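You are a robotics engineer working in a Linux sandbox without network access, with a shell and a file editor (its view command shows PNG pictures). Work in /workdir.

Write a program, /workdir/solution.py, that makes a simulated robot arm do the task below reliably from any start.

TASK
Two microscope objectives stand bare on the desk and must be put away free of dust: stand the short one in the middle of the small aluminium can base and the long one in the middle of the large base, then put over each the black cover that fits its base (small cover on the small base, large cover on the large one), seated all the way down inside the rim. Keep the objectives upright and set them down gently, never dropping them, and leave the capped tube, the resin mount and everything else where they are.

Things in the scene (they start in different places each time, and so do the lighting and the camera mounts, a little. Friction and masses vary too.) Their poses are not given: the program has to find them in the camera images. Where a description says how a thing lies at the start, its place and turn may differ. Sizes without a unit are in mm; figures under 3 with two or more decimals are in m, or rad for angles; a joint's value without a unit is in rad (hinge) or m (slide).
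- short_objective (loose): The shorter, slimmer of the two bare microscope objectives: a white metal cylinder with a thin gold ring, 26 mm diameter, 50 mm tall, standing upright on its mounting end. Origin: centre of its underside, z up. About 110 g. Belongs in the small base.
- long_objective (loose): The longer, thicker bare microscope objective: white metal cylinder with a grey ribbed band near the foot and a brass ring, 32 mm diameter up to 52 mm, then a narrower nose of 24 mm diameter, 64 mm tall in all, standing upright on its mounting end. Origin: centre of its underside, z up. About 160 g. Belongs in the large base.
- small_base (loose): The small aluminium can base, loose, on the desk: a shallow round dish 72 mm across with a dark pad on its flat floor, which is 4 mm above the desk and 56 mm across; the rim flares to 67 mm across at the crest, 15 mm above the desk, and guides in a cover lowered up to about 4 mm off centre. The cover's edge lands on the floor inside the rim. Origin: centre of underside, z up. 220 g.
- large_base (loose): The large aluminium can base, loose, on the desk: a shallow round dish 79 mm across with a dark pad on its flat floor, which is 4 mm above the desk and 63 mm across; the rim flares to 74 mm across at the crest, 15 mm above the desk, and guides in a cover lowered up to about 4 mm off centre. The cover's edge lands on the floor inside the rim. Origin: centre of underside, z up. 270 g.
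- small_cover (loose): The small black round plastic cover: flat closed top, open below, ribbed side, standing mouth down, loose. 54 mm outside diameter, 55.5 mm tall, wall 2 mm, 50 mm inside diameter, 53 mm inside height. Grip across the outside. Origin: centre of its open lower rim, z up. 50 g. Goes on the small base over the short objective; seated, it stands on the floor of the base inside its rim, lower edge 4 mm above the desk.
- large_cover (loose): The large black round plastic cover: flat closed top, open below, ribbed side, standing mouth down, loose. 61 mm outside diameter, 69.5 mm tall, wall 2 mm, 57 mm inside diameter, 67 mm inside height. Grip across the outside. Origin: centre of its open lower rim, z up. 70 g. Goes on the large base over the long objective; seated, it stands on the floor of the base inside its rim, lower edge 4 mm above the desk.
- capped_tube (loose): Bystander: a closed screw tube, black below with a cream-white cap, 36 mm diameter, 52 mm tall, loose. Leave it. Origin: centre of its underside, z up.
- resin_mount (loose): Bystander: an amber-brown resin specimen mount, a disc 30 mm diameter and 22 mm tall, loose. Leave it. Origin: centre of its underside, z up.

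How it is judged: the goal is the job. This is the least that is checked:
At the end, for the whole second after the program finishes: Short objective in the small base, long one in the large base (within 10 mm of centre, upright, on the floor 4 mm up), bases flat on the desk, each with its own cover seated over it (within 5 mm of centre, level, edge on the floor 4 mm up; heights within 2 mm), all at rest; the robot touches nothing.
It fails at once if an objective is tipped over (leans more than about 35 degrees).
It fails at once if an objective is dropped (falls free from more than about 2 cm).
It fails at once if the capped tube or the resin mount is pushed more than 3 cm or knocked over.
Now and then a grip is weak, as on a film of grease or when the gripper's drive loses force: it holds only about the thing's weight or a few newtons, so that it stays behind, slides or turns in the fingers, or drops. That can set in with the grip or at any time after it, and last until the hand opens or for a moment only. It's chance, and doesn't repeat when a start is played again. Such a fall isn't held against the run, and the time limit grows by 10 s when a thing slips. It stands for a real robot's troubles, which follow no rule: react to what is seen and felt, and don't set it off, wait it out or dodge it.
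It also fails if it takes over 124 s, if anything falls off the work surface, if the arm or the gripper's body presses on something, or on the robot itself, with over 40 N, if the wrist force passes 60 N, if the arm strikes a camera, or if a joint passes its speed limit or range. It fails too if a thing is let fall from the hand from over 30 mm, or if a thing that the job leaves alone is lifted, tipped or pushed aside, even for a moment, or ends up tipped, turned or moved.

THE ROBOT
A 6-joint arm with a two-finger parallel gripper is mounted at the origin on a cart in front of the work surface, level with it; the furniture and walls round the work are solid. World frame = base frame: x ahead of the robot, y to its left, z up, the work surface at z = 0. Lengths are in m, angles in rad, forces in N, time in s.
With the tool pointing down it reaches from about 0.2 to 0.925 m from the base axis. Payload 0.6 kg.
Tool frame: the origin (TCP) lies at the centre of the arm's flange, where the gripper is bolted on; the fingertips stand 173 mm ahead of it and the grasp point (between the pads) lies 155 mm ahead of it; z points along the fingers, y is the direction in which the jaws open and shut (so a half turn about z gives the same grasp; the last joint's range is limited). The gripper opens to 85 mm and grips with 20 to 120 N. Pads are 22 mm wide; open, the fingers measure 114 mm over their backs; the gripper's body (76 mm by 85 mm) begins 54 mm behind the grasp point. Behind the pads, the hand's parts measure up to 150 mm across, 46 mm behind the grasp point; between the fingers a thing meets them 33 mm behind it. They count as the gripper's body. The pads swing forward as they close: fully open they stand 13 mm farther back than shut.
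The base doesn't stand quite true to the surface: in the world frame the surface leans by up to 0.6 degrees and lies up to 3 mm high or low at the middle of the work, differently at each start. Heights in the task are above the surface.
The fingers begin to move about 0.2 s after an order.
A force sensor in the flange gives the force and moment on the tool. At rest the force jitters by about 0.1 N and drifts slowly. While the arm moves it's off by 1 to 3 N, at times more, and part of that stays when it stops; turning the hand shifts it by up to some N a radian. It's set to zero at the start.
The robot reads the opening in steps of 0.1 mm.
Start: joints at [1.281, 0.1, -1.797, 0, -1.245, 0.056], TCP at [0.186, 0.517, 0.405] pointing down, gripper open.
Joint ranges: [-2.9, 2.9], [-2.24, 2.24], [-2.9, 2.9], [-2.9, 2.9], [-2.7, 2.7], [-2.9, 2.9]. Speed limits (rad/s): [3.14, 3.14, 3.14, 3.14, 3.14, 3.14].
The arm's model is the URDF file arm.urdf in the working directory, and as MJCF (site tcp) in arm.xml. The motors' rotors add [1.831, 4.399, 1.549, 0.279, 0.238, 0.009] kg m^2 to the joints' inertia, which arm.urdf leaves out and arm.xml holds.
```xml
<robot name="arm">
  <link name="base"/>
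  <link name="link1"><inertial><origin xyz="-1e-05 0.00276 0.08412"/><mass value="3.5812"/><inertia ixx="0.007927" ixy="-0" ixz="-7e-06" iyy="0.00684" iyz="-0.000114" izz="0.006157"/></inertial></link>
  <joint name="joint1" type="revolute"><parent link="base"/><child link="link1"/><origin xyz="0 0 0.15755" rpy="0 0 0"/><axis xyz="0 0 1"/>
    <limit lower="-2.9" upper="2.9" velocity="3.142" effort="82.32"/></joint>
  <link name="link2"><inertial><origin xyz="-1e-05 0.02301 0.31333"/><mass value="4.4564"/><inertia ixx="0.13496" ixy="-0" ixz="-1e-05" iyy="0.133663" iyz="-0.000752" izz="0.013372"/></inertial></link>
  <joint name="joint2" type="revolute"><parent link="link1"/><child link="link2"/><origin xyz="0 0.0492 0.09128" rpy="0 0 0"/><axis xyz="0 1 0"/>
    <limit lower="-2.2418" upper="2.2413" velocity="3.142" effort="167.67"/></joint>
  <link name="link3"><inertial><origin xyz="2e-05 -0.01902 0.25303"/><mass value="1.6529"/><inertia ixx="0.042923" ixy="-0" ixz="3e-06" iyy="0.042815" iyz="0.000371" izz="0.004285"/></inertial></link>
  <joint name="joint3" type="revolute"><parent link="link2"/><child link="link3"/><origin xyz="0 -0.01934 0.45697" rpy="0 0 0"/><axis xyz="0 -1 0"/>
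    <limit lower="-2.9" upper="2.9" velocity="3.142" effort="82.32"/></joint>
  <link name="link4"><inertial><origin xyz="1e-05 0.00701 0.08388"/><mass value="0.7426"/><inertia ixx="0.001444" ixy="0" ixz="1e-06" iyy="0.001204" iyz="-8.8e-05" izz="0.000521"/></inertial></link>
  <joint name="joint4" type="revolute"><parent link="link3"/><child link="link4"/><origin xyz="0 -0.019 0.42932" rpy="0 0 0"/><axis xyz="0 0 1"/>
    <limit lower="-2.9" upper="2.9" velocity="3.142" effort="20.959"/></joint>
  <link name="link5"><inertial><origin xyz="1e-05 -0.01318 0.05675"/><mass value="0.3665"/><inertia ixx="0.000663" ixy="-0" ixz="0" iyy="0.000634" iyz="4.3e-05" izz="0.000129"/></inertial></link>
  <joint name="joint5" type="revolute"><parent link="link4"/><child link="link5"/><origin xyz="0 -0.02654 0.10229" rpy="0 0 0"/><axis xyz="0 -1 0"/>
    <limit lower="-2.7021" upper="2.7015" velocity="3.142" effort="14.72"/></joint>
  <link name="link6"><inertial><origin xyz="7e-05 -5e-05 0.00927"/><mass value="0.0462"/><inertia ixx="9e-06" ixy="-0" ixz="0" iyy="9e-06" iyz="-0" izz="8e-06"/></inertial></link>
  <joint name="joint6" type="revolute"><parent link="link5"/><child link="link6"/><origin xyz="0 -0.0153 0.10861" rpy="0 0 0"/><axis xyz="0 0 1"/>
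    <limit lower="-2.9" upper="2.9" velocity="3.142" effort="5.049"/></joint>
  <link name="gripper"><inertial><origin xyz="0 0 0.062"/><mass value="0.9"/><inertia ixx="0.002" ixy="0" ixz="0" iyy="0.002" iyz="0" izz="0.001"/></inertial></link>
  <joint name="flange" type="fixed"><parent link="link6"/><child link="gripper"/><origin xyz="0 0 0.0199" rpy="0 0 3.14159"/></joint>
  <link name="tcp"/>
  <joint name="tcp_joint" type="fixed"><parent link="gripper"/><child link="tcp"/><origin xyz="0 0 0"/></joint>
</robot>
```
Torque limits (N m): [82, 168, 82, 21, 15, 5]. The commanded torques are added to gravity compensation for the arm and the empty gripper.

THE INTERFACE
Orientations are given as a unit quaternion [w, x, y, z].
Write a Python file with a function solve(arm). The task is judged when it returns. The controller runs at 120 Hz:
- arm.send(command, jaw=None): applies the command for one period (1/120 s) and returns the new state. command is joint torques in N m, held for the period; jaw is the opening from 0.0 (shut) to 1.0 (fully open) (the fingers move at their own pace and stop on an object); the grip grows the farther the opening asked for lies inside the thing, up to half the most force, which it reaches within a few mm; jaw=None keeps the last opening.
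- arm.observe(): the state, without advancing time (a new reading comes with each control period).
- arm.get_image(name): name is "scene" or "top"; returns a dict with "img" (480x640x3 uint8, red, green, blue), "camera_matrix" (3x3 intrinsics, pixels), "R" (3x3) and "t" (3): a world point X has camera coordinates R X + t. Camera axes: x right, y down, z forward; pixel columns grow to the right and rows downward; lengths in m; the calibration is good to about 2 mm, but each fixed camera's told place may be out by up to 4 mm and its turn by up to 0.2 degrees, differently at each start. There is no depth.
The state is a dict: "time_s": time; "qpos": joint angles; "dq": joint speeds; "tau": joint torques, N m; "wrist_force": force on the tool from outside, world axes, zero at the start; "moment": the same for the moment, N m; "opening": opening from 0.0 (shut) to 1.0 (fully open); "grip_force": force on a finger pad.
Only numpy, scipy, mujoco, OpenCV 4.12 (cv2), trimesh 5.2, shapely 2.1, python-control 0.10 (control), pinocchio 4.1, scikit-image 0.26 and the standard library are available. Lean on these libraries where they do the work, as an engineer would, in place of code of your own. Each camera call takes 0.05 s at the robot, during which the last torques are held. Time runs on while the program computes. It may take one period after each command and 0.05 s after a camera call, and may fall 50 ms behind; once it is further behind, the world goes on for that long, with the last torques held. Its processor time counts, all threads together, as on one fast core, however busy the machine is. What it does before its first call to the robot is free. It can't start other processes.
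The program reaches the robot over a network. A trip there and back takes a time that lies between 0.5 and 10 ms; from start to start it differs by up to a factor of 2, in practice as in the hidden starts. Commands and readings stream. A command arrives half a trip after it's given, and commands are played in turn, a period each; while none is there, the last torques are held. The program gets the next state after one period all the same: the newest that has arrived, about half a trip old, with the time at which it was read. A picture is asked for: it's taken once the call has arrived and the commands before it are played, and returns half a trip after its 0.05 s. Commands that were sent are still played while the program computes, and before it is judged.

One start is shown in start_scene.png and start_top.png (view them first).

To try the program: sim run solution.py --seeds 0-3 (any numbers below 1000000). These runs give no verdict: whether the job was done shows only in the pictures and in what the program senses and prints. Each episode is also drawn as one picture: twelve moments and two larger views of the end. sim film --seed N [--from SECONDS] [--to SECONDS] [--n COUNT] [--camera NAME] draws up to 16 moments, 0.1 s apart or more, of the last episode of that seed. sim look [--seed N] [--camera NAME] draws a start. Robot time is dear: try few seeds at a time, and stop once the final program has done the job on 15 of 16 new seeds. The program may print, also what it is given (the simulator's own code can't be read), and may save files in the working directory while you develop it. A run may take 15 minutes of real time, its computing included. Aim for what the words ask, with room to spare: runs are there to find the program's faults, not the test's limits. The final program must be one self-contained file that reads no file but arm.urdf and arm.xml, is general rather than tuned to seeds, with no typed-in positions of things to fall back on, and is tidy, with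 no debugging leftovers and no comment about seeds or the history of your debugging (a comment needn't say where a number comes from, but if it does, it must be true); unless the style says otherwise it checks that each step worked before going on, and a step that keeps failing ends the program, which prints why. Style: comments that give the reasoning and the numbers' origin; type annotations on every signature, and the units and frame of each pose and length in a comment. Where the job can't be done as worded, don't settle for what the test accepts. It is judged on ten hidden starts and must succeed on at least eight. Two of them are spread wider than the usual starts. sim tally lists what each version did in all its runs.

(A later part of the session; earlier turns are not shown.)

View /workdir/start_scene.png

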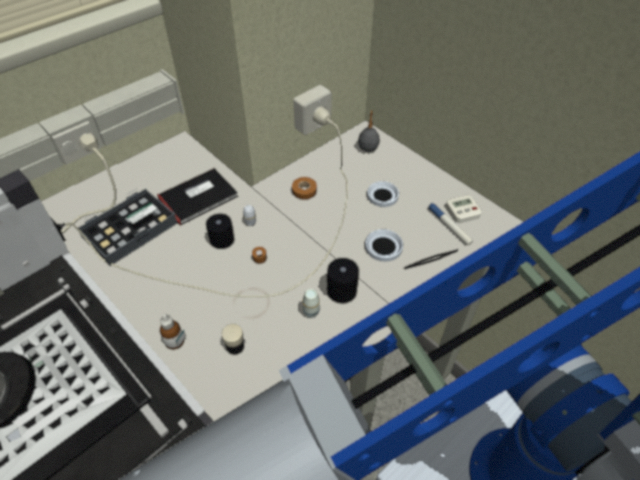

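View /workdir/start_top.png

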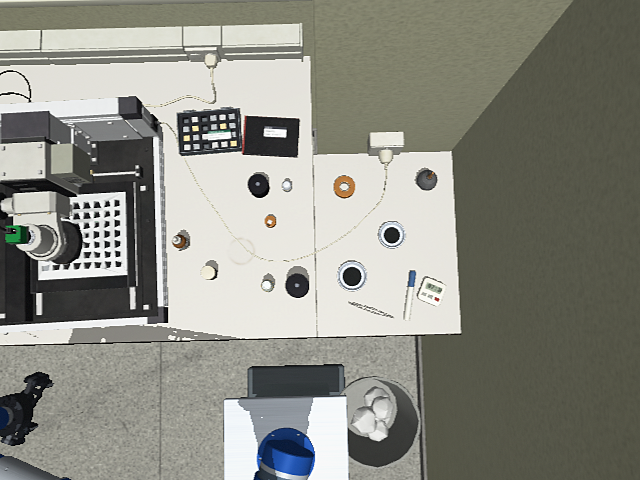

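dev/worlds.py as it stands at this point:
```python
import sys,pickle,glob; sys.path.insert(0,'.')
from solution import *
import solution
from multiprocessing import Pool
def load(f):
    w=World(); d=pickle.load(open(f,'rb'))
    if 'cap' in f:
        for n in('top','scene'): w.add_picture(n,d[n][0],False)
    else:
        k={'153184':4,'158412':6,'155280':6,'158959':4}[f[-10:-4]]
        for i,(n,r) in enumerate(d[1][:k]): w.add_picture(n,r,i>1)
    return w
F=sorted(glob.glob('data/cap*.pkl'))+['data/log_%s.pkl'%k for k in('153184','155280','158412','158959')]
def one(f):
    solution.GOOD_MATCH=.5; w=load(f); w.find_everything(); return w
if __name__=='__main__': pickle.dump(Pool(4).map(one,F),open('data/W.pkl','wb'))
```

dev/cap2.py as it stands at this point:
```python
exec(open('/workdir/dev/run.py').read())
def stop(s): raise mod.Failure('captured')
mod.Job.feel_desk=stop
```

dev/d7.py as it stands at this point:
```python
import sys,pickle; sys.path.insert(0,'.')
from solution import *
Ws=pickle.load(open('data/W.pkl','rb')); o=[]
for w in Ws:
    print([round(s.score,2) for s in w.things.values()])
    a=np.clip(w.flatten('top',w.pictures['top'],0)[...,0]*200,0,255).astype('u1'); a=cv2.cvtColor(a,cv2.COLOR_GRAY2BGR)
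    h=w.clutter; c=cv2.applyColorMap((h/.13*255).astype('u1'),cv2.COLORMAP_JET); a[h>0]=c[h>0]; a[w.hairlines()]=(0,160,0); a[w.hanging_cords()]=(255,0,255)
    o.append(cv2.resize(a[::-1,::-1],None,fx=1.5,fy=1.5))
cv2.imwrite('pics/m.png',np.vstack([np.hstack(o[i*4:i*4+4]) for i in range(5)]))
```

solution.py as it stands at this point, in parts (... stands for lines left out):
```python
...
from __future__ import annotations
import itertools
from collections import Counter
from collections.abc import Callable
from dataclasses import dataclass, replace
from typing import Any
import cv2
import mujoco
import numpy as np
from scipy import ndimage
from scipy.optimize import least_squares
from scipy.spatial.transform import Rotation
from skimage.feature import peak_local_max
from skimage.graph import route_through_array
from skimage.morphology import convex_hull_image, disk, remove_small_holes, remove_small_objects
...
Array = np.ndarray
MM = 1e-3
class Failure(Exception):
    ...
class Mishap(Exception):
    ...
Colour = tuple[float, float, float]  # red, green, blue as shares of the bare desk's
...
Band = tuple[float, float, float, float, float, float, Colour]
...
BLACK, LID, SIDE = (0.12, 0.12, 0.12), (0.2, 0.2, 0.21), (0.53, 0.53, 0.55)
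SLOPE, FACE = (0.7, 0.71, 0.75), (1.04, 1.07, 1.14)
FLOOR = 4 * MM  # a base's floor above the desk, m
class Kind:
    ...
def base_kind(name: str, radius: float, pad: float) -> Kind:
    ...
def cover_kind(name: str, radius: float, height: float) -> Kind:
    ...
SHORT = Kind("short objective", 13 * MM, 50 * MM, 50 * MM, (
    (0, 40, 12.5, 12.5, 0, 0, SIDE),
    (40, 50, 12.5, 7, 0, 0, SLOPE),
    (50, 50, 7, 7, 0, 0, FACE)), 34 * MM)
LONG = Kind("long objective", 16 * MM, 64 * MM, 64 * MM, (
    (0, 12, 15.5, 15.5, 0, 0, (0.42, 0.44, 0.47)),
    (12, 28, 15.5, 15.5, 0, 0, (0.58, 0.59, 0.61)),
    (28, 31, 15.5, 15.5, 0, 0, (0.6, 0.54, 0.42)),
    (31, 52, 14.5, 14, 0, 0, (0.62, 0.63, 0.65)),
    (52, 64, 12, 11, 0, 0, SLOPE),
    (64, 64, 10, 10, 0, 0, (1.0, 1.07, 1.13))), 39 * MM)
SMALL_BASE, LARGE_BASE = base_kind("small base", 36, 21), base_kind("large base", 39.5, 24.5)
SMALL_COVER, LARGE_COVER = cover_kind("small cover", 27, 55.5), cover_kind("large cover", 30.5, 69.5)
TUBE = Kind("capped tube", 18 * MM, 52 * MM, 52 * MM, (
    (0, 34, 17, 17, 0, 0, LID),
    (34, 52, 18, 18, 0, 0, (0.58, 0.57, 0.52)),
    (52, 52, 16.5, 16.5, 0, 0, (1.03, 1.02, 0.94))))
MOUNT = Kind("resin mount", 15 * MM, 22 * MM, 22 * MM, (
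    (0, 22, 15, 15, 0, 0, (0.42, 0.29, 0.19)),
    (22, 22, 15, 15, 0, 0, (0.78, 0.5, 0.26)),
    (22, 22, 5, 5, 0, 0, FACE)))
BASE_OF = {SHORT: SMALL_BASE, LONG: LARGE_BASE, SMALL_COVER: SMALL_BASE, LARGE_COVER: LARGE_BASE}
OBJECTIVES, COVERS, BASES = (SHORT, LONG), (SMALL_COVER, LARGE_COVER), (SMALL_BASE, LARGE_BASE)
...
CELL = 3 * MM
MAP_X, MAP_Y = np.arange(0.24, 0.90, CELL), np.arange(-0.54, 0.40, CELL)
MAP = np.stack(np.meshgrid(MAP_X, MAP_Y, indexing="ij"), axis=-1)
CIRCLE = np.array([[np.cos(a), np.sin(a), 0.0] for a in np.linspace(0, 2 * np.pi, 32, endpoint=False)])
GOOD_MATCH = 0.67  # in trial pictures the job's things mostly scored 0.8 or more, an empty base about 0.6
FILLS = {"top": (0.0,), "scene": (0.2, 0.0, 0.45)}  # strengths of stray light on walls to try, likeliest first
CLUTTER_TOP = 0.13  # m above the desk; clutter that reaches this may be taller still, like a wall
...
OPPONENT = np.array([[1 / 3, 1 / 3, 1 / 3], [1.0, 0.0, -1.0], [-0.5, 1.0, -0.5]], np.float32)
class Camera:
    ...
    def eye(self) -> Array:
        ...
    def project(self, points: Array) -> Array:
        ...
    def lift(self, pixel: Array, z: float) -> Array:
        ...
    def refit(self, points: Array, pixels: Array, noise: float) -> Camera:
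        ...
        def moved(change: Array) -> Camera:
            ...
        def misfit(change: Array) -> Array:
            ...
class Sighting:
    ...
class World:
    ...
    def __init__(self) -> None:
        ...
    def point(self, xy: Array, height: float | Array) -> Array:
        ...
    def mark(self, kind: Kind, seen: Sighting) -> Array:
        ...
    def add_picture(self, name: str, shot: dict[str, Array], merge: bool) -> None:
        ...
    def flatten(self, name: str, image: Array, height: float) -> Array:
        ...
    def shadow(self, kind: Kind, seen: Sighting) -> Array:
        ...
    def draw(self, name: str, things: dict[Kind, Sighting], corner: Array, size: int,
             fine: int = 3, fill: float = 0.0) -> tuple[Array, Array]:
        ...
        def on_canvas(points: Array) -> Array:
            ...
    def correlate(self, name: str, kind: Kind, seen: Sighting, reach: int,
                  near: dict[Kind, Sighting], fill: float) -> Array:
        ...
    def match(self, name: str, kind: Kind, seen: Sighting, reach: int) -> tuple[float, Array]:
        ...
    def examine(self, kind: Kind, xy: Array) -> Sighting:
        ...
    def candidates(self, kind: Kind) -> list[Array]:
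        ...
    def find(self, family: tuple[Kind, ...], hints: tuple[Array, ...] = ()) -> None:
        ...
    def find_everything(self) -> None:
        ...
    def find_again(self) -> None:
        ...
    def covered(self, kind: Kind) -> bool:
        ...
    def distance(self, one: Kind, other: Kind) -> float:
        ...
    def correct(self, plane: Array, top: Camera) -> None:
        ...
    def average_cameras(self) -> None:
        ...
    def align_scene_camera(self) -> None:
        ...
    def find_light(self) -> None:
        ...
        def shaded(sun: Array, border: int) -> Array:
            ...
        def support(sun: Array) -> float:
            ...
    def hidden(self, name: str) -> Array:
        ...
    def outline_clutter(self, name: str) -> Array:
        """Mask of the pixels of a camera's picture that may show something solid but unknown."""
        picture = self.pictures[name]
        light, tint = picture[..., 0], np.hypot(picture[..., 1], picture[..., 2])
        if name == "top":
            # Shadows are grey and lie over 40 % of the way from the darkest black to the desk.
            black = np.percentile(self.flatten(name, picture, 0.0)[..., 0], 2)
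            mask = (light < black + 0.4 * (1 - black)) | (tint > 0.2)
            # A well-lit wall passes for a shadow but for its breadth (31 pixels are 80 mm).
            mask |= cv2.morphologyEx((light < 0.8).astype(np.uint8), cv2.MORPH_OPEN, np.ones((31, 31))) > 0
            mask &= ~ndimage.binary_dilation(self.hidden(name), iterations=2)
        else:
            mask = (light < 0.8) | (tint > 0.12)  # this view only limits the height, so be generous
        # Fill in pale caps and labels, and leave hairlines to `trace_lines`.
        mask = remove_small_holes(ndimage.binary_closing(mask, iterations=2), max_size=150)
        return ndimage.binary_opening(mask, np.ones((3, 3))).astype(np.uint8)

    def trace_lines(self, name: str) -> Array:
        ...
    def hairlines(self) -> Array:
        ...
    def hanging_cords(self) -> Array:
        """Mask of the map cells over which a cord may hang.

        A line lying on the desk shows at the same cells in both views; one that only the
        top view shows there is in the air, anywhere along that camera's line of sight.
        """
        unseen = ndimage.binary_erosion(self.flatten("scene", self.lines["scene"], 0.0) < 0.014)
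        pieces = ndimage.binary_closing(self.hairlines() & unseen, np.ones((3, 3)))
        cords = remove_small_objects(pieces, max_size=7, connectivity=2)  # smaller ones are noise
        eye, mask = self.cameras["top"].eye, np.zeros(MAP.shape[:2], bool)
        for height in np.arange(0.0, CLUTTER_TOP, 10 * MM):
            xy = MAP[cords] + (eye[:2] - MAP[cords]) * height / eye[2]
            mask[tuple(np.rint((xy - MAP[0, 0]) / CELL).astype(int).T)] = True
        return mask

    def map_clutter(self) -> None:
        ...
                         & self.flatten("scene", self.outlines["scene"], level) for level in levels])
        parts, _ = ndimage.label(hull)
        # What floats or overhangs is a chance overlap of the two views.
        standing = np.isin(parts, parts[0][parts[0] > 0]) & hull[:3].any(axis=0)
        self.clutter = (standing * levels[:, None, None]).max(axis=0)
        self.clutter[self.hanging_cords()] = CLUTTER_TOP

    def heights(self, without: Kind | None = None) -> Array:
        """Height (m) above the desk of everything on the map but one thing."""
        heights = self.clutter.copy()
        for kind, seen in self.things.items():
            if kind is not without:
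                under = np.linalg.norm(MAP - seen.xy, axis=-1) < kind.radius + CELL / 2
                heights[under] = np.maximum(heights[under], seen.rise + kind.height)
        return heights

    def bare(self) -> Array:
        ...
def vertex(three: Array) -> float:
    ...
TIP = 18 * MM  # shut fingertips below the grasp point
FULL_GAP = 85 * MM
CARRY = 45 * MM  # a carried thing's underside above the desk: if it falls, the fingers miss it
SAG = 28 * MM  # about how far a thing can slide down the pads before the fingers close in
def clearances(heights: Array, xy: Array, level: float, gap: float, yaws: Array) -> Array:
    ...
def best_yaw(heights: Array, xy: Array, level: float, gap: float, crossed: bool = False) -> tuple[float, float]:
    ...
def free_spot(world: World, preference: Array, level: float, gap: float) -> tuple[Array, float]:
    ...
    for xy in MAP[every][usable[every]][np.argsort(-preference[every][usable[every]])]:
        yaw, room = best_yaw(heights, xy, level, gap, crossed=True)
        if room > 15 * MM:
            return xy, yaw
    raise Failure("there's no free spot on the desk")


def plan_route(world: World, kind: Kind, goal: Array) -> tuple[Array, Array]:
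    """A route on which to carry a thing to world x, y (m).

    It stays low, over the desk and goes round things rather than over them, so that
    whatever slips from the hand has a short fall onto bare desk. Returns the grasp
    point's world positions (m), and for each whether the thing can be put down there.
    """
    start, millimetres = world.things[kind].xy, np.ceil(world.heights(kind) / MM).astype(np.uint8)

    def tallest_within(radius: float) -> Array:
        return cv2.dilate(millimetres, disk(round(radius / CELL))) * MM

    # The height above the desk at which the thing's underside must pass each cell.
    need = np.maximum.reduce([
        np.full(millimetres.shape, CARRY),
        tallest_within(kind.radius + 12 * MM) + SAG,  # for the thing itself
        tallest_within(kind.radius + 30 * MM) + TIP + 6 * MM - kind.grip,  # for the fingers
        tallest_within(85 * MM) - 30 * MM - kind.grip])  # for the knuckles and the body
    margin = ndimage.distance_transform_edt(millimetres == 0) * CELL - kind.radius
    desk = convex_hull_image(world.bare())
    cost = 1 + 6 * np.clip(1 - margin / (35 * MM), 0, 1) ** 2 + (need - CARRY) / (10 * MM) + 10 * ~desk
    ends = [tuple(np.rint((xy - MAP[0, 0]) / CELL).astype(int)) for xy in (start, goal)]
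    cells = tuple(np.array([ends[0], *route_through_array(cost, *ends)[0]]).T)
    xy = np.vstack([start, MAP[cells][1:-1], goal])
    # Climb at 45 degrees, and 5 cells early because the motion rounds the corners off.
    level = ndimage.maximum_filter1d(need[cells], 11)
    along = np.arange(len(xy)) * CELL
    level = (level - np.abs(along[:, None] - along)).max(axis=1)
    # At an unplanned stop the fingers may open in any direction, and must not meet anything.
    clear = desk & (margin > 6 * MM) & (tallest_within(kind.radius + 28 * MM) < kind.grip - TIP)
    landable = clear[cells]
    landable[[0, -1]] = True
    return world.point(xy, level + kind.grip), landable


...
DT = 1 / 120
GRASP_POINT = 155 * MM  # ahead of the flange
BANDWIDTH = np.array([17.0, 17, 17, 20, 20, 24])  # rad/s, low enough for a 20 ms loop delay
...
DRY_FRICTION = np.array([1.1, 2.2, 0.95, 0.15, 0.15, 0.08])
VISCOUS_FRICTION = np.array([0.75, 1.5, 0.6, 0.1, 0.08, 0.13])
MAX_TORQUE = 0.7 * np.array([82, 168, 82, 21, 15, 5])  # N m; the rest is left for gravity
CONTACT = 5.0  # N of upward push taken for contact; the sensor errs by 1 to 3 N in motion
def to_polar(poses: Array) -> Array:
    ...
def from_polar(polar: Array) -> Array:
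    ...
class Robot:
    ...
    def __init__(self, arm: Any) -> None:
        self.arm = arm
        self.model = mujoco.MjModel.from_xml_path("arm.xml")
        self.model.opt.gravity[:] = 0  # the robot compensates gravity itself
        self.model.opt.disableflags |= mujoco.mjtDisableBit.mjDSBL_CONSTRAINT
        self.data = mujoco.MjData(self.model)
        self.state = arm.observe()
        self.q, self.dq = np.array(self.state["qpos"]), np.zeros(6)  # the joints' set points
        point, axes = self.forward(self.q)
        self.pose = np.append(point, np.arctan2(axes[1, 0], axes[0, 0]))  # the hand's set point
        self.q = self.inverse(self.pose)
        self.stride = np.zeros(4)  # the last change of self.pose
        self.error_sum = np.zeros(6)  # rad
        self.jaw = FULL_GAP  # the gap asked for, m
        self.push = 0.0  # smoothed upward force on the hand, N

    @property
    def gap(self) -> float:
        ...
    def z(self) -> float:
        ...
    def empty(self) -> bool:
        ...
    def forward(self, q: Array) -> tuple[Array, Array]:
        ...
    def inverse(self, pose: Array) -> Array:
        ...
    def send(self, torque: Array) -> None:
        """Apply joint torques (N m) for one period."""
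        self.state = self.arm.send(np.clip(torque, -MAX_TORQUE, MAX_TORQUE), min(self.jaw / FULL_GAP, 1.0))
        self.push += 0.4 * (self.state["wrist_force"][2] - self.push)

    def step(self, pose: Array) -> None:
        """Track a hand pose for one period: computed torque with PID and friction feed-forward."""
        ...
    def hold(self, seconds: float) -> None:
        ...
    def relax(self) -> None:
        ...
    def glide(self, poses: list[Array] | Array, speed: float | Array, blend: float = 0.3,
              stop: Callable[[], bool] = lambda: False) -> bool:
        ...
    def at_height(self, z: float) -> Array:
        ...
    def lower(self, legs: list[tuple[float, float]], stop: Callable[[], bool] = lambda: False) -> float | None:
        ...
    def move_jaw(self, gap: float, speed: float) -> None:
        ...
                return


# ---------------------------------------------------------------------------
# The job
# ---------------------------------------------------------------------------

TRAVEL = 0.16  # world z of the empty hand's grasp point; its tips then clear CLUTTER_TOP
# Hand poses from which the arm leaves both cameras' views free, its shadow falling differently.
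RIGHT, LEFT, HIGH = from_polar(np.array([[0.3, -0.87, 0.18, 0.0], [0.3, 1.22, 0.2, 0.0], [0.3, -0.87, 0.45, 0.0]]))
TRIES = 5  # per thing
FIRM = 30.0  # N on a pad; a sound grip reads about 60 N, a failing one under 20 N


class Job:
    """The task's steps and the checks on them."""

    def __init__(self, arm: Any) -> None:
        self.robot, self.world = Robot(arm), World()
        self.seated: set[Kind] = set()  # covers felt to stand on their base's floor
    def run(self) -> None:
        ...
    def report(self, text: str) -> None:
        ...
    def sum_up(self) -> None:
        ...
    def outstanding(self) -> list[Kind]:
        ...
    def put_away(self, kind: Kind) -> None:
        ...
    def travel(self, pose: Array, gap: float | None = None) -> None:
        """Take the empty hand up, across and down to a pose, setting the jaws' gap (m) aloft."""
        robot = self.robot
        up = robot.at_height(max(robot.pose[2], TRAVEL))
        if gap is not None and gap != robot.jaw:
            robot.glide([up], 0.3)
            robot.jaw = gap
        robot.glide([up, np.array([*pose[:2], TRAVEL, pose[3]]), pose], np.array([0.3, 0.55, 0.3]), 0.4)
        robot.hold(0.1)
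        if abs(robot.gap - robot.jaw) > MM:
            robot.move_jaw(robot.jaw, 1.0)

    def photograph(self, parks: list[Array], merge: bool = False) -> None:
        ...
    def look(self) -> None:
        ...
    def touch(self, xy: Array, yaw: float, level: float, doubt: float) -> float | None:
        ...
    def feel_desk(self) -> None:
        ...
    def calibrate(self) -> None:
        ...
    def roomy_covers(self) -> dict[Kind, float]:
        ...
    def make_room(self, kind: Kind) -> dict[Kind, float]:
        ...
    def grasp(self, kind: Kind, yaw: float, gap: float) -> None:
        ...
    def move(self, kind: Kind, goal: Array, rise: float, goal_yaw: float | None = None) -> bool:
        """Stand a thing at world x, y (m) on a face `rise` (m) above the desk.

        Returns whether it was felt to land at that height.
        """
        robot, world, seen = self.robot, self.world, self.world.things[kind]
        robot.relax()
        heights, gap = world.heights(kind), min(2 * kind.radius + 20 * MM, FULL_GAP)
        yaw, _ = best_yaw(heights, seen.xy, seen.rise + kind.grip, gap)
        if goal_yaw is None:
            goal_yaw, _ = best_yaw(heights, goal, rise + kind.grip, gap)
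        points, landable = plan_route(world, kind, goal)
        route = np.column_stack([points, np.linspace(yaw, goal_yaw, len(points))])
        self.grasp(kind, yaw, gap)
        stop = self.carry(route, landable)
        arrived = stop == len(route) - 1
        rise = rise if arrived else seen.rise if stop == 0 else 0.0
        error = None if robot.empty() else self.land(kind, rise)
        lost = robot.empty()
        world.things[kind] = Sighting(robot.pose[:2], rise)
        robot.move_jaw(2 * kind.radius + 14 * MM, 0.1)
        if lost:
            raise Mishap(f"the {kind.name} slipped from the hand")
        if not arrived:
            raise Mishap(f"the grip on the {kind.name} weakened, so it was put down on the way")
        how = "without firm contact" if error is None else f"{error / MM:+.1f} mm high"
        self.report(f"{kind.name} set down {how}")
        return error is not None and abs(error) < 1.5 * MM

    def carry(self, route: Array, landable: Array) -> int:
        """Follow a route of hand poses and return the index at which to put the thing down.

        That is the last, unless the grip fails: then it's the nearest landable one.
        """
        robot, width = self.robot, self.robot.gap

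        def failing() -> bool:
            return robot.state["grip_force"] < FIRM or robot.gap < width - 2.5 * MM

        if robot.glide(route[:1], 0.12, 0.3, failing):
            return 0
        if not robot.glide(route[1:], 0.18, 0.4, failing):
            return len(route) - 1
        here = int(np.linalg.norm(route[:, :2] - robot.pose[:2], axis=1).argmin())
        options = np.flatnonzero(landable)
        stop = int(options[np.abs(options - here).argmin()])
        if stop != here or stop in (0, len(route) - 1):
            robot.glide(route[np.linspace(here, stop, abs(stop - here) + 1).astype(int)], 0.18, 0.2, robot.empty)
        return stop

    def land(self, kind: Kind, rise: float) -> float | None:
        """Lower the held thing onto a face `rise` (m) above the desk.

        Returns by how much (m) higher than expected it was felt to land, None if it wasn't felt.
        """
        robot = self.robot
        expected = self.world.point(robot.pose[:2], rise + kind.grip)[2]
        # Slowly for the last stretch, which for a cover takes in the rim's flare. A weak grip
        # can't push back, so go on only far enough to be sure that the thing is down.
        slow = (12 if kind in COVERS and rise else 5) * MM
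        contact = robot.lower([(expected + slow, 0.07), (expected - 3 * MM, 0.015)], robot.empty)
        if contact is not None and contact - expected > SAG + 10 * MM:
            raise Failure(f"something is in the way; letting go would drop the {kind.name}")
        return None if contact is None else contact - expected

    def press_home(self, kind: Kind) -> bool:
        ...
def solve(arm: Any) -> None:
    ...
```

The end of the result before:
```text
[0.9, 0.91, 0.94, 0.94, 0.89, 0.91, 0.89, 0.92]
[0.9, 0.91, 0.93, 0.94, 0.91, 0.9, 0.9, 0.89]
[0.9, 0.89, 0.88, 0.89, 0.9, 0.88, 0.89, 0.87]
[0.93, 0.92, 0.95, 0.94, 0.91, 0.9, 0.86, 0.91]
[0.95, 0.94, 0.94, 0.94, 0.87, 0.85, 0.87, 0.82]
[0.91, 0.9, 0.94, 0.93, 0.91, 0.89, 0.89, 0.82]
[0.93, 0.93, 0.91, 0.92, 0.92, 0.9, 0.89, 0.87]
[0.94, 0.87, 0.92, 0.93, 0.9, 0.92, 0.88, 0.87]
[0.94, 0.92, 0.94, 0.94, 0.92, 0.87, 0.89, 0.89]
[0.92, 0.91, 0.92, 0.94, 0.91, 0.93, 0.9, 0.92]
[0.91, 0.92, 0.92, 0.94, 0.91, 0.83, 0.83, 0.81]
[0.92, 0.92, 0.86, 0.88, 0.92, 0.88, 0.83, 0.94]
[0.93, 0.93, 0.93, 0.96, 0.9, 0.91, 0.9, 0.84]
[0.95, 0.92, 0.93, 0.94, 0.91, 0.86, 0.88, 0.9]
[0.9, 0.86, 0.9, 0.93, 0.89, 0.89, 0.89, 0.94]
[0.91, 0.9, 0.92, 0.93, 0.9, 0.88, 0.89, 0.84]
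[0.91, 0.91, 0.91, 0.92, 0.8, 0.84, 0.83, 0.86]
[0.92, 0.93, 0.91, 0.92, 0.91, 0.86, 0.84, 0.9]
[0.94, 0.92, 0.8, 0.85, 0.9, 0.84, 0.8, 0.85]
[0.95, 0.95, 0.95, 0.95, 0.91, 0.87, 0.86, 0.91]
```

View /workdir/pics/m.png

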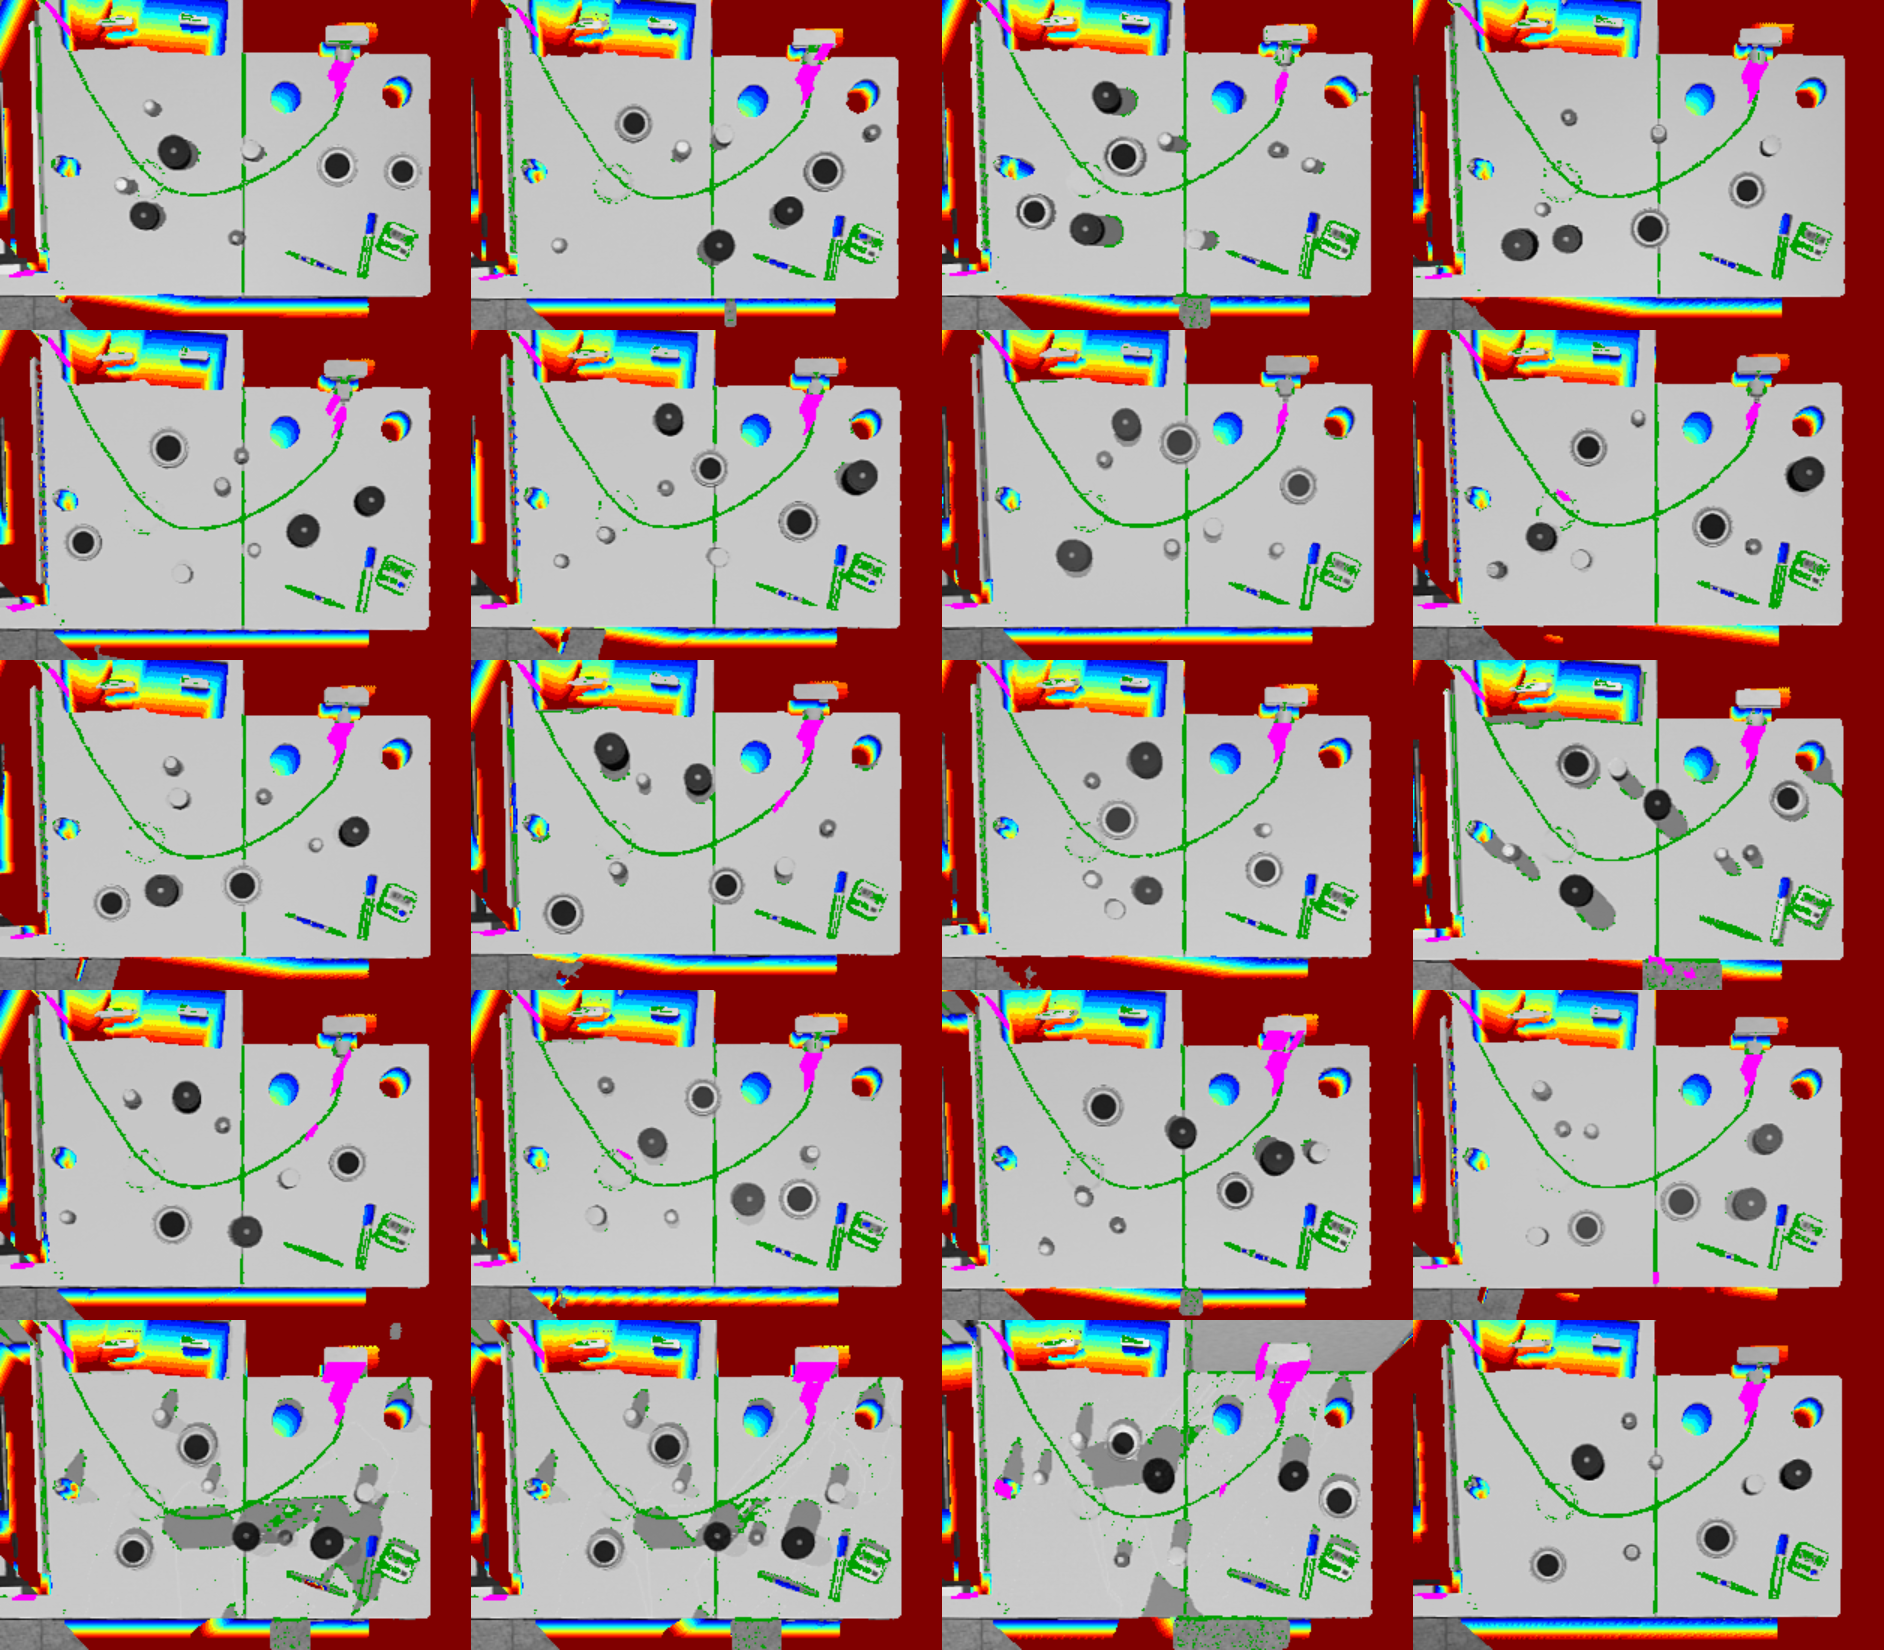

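```bash
cd /workdir; python - <<'E'
s=open('solution.py').read()
def rep(a,b):
    global s
    assert s.count(a)>=1,a
    s=s.replace(a,b)
def between(a,b,new):
    global s
    i=s.index(a); j=s.index(b,i) if b else len(s); s=s[:i]+new+s[j:]
rep('''            mask |= cv2.morphologyEx((light < 0.8).astype(np.uint8), cv2.MORPH_OPEN, np.ones((31, 31))) > 0
''','''            dull = ((light < 0.8) | (tint > 0.09)).astype(np.uint8)
            mask |= cv2.morphologyEx(dull, cv2.MORPH_OPEN, np.ones((31, 31))) > 0
''')
rep('''        cords = remove_small_objects(pieces, max_size=7, connectivity=2)  # smaller ones are noise
''','''        pieces = remove_small_objects(pieces, max_size=7, connectivity=2)  # smaller ones are noise
        # It must hang from something: keep the pieces that come within 60 mm of a tall obstacle.
        by_wall = ndimage.distance_transform_edt(self.clutter < CLUTTER_TOP - MM) * CELL < 60 * MM
        cords = ndimage.binary_propagation(pieces & by_wall, np.ones((3, 3)), pieces)
''')
between("def plan_route(","# ------",'''def plan_route(world: World, kind: Kind, goal: Array, yaws: tuple[float, float]) -> tuple[Array, Array]:
    """A route on which to carry a thing to world x, y (m), turning from one yaw to the other (rad).

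    It stays low, over the desk and goes round things rather than over them, so that
    whatever slips from the hand has a short fall onto bare desk. Returns hand poses a map
    cell apart, and for each whether the thing can be put down there.
    """
    start, millimetres = world.things[kind].xy, np.rint(world.heights(kind) / MM).astype(np.uint8)

    def tallest_within(radius: float) -> Array:
        """Height (m) of the tallest obstacle within `radius` (m) of each cell."""
        return cv2.dilate(millimetres, disk(round(radius / CELL))) * MM

    # The height above the desk at which the thing's underside must pass each cell.
    by_body = tallest_within(85 * MM)
    need = np.maximum.reduce([
        np.full(millimetres.shape, CARRY),
        tallest_within(kind.radius + 12 * MM) + SAG,  # for the thing itself
        tallest_within(kind.radius + 30 * MM) + TIP + 6 * MM - kind.grip,  # for the fingers
        by_body - 30 * MM - kind.grip])  # for the knuckles and the body
    cramped = by_body > CLUTTER_TOP - MM  # no height is sure to clear a wall
    margin = ndimage.distance_transform_edt(millimetres == 0) * CELL - kind.radius
    desk = convex_hull_image(world.bare())
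    on_cord = ndimage.distance_transform_edt(~world.hairlines()) * CELL < kind.radius + 2 * MM
    # Each term is the detour, in cells, that it's worth making to avoid one such cell.
    cost = (1 + 6 * np.clip(1 - margin / (35 * MM), 0, 1) ** 2 + (need - CARRY) / (10 * MM)
            + 0.5 * on_cord + 10 * ~desk + 50 * cramped)
    ends = [tuple(np.rint((xy - MAP[0, 0]) / CELL).astype(int)) for xy in (start, goal)]
    cells = tuple(np.array([ends[0], *route_through_array(cost, *ends)[0]]).T)
    xy = np.vstack([start, MAP[cells][1:-1], goal])
    # Climb at 45 degrees, and 5 cells early because the motion rounds the corners off.
    level = ndimage.maximum_filter1d(need[cells], 11)
    along = np.arange(len(xy)) * CELL
    level = (level - np.abs(along[:, None] - along)).max(axis=1)
    # The yaws at the ends were chosen to fit, so do the turning away from the walls.
    turned = np.cumsum(np.append(0, np.where(cramped[cells][1:], 0.01, 1.0)))
    yaw = np.interp(turned, turned[[0, -1]], yaws)
    # At an unplanned stop the fingers may open in any direction, and must not meet anything.
    clear = desk & ~on_cord & (margin > 6 * MM) & (tallest_within(kind.radius + 28 * MM) < kind.grip - TIP)
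    landable = (clear & (by_body < kind.grip + 30 * MM))[cells]
    landable[[0, -1]] = True
    return np.column_stack([world.point(xy, level + kind.grip), yaw]), landable


''')
rep('''        points, landable = plan_route(world, kind, goal)
        route = np.column_stack([points, np.linspace(yaw, goal_yaw, len(points))])
''','''        route, landable = plan_route(world, kind, goal, (yaw, goal_yaw))
''')
rep('''raise Mishap(f"the grip on the {kind.name} weakened, so it was put down on the way")''','''raise Mishap(f"the {kind.name} was put down on the way")''')
between("    def carry(","    def land(",'''    def carry(self, route: Array, landable: Array) -> int:
        """Follow a route of hand poses and return the index at which to put the thing down.

        That is the last one, unless the grip fails or the hand runs into something: then
        it's the nearest landable one.
        """
        robot, width = self.robot, self.robot.gap
        jolts = []

        def trouble() -> bool:
            if np.linalg.norm(robot.jolt) > JOLT:
                jolts.append(robot.jolt)
            return bool(jolts) or robot.state["grip_force"] < FIRM or robot.gap < width - 2.5 * MM

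        lifted = not robot.glide(route[:1], 0.12, 0.3, trouble)
        if lifted and not robot.glide(route[1:], 0.18, 0.4, trouble):
            return len(route) - 1
        self.report("the hand ran into something" if jolts else "the grip weakened")
        if not lifted:
            return 0
        here = int(np.linalg.norm(route[:, :2] - robot.pose[:2], axis=1).argmin())
        options = np.flatnonzero(landable)
        if jolts:
            # Back off 10 cells, and put what we met on the map, at about the knuckles' reach.
            options = options[options <= max(here - 10, 0)]
            self.world.add_obstacle(robot.pose[:2] - 50 * MM * jolts[0] / np.linalg.norm(jolts[0]), 20 * MM)
        stop = int(options[np.abs(options - here).argmin()])
        if stop != here or stop in (0, len(route) - 1):
            robot.glide(route[np.linspace(here, stop, abs(stop - here) + 1).astype(int)], 0.18, 0.2, robot.empty)
        return stop

''')
rep('''    def heights(self''','''    def add_obstacle(self, xy: Array, radius: float) -> None:
        """Put a tall obstacle of `radius` (m) on the map at world x, y (m)."""
        self.clutter[np.linalg.norm(MAP - xy, axis=-1) < radius] = CLUTTER_TOP

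    def heights(self''')
rep('''a failing one under 20 N
''','''a failing one under 20 N
JOLT = 12.0  # N of sudden sideways force taken for a collision, well above the sensor's error
''')
rep('''        self.push = 0.0  # smoothed upward force on the hand, N
''','''        self.push = 0.0  # smoothed upward force on the hand, N
        self.side_force = np.zeros(2)  # world x, y force averaged over 0.1 s, N
        self.jolt = np.zeros(2)  # the force beyond that, free of the zero's shift with yaw, N
''')
rep('''self.state["wrist_force"][2] - self.push)
''','''self.state["wrist_force"][2] - self.push)
        self.jolt = self.state["wrist_force"][:2] - self.side_force
        self.side_force += self.jolt * DT / 0.1
''')
rep("TRAVEL = 0.16  # world z of the empty hand's grasp point; its tips then clear CLUTTER_TOP","TRAVEL = 0.175  # world z of the empty hand's grasp point; its tips then pass well over CLUTTER_TOP\nSWING_RADIUS = 0.62  # m from the base, at the most, at which the empty hand swings past the walls")
rep('''        robot.glide([up, np.array([*pose[:2], TRAVEL, pose[3]]), pose], np.array([0.3, 0.55, 0.3]), 0.4)
''','''        over = np.array([*pose[:2], TRAVEL, pose[3]])
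        swing = to_polar(np.array([up, over]))
        if abs(swing[1, 1] - swing[0, 1]) > 0.1:
            swing[:, 0] = np.minimum(swing[:, 0], SWING_RADIUS)
        robot.glide([up, *from_polar(swing), over, pose], np.array([0.3, 0.55, 0.55, 0.55, 0.3]), 0.4)
''')
open('solution.py','w').write(s)
r=open('dev/run.py').read()
open('dev/inj3.py','w').write(r+'''
mod.World.hanging_cords=lambda s:np.zeros(mod.MAP.shape[:2],bool)
mod.World.hairlines=lambda s:np.pad(np.zeros(np.subtract(mod.MAP.shape[:2],2),bool),1,constant_values=True)
''')
E
export OMP_NUM_THREADS=1 OPENBLAS_NUM_THREADS=1; python dev/worlds.py; python dev/d7.py >/dev/null
cat > dev/d8.py <<'E'
import sys,pickle,time; sys.path.insert(0,'.')
from solution import *
Ws=pickle.load(open('data/W.pkl','rb')); o=[]
for w in Ws:
    a=np.clip(w.flatten('top',w.pictures['top'],0)[...,0]*200,0,255).astype('u1'); a=cv2.cvtColor(a,cv2.COLOR_GRAY2BGR)
    h=w.heights(); c=cv2.applyColorMap((h/.13*255).astype('u1'),cv2.COLORMAP_JET); a[h>0]=c[h>0]; s=[]
    s.append([round(1e3*best_yaw(w.heights(k),w.things[k].xy,k.grip,FULL_GAP,True)[1]) for k in COVERS])
    for k,b in BASE_OF.items():
        g=w.things[b].xy; H=w.heights(k); gap=2*k.radius+.02; y0,r0=best_yaw(H,w.things[k].xy,k.grip,gap); y1,r1=best_yaw(H,g,k.grip+FLOOR,gap)
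        r,l=plan_route(w,k,g,(y0,y1)); w.things[k]=Sighting(g,FLOOR)
        rm=min(clearances(H,p[:2],p[2],2*k.radius,p[3:])[0] for p in r[::3])
        s.append((round(r0*1e3),round(r1*1e3),round(rm*1e3),len(r)*3,round((r[:,2].max()-k.grip)*1e3)))
        for p,ok in zip(r,l): a[tuple(np.rint((p[:2]-MAP[0,0])/CELL).astype(int))]=(0,130,0) if ok else (255,0,255)
    print(*s); o.append(cv2.resize(a[::-1,::-1],None,fx=1.5,fy=1.5))
cv2.imwrite('pics/m.png',np.vstack([np.hstack(o[i*4:i*4+4]) for i in range(5)]))
E
python dev/d8.py
```

View /workdir/pics/m.png

```text
[-13, -13] (25, 12, 18, 552, 78) (25, 25, 25, 429, 92) (-12, 12, 25, 516, 112) (-13, 25, 25, 327, 98)
[-13, -13] (25, 25, 25, 252, 78) (25, 25, 25, 288, 92) (-12, 25, 25, 351, 84) (-13, 25, 25, 216, 98)
[-13, -13] (25, 25, 22, 552, 78) (25, 25, 25, 90, 92) (-12, 25, 25, 228, 84) (-13, 25, 25, 153, 98)
[-12, -13] (15, 25, 25, 411, 78) (25, 25, 25, 192, 92) (-12, 25, 25, 363, 84) (-13, 25, 25, 261, 98)
[-13, -13] (25, 11, 20, 348, 78) (25, 25, 25, 132, 92) (-13, 13, 25, 573, 84) (-13, 25, 25, 273, 98)
[-13, -13] (25, 25, 25, 372, 78) (25, 25, 25, 387, 92) (-13, 25, 25, 99, 84) (-12, 25, 25, 120, 98)
[-13, -13] (25, 25, 25, 135, 78) (25, 25, 25, 216, 92) (-12, 25, 25, 414, 84) (-12, 25, 25, 234, 98)
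[-13, -13] (25, 25, 25, 105, 78) (25, 25, 25, 516, 92) (-13, 25, 25, 186, 84) (-13, 25, 25, 186, 98)
[-13, -13] (25, 25, 25, 477, 78) (25, 25, 25, 291, 92) (-12, 25, 25, 564, 84) (-13, 25, 25, 162, 98)
[-13, -13] (25, 25, 25, 237, 78) (25, 23, 25, 117, 92) (-13, 25, 25, 213, 84) (-12, 25, 25, 318, 98)
[-13, -13] (25, 25, 25, 84, 78) (25, 25, 25, 129, 92) (-13, 25, 25, 237, 84) (-13, 25, 25, 117, 98)
[-13, -13] (25, 23, 25, 168, 78) (21, 25, 25, 204, 92) (-13, 23, 25, 267, 84) (-13, 25, 25, 261, 98)
[-13, -13] (16, 25, 25, 561, 78) (25, 25, 25, 252, 92) (-12, 25, 25, 411, 84) (-13, 25, 25, 153, 98)
[-13, -12] (25, 25, 25, 246, 78) (25, 25, 25, 93, 92) (-13, 25, 25, 102, 84) (-12, 25, 25, 111, 98)
[-13, -13] (25, 25, 25, 378, 78) (25, 25, 25, 189, 92) (-13, 25, 25, 120, 84) (-13, 25, 25, 348, 98)
[-13, -13] (25, 25, 25, 195, 78) (25, 25, 25, 282, 92) (-12, 25, 25, 366, 84) (-13, 25, 25, 138, 98)
[-13, -13] (25, 25, 25, 180, 78) (25, 25, 25, 75, 92) (-12, 25, 25, 231, 84) (-13, 25, 25, 297, 98)
[-13, -13] (25, 25, 25, 180, 78) (25, 25, 25, 75, 92) (-12, 25, 25, 231, 84) (-13, 25, 25, 336, 98)
[-13, -13] (20, 25, 20, 168, 78) (25, 22, 25, 558, 92) (-12, 25, 25, 345, 84) (-13, 22, 25, 363, 98)
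[-13, -13] (25, 25, 25, 222, 78) (25, 25, 25, 174, 92) (-12, 25, 25, 525, 84) (-13, 25, 25, 261, 98)
```

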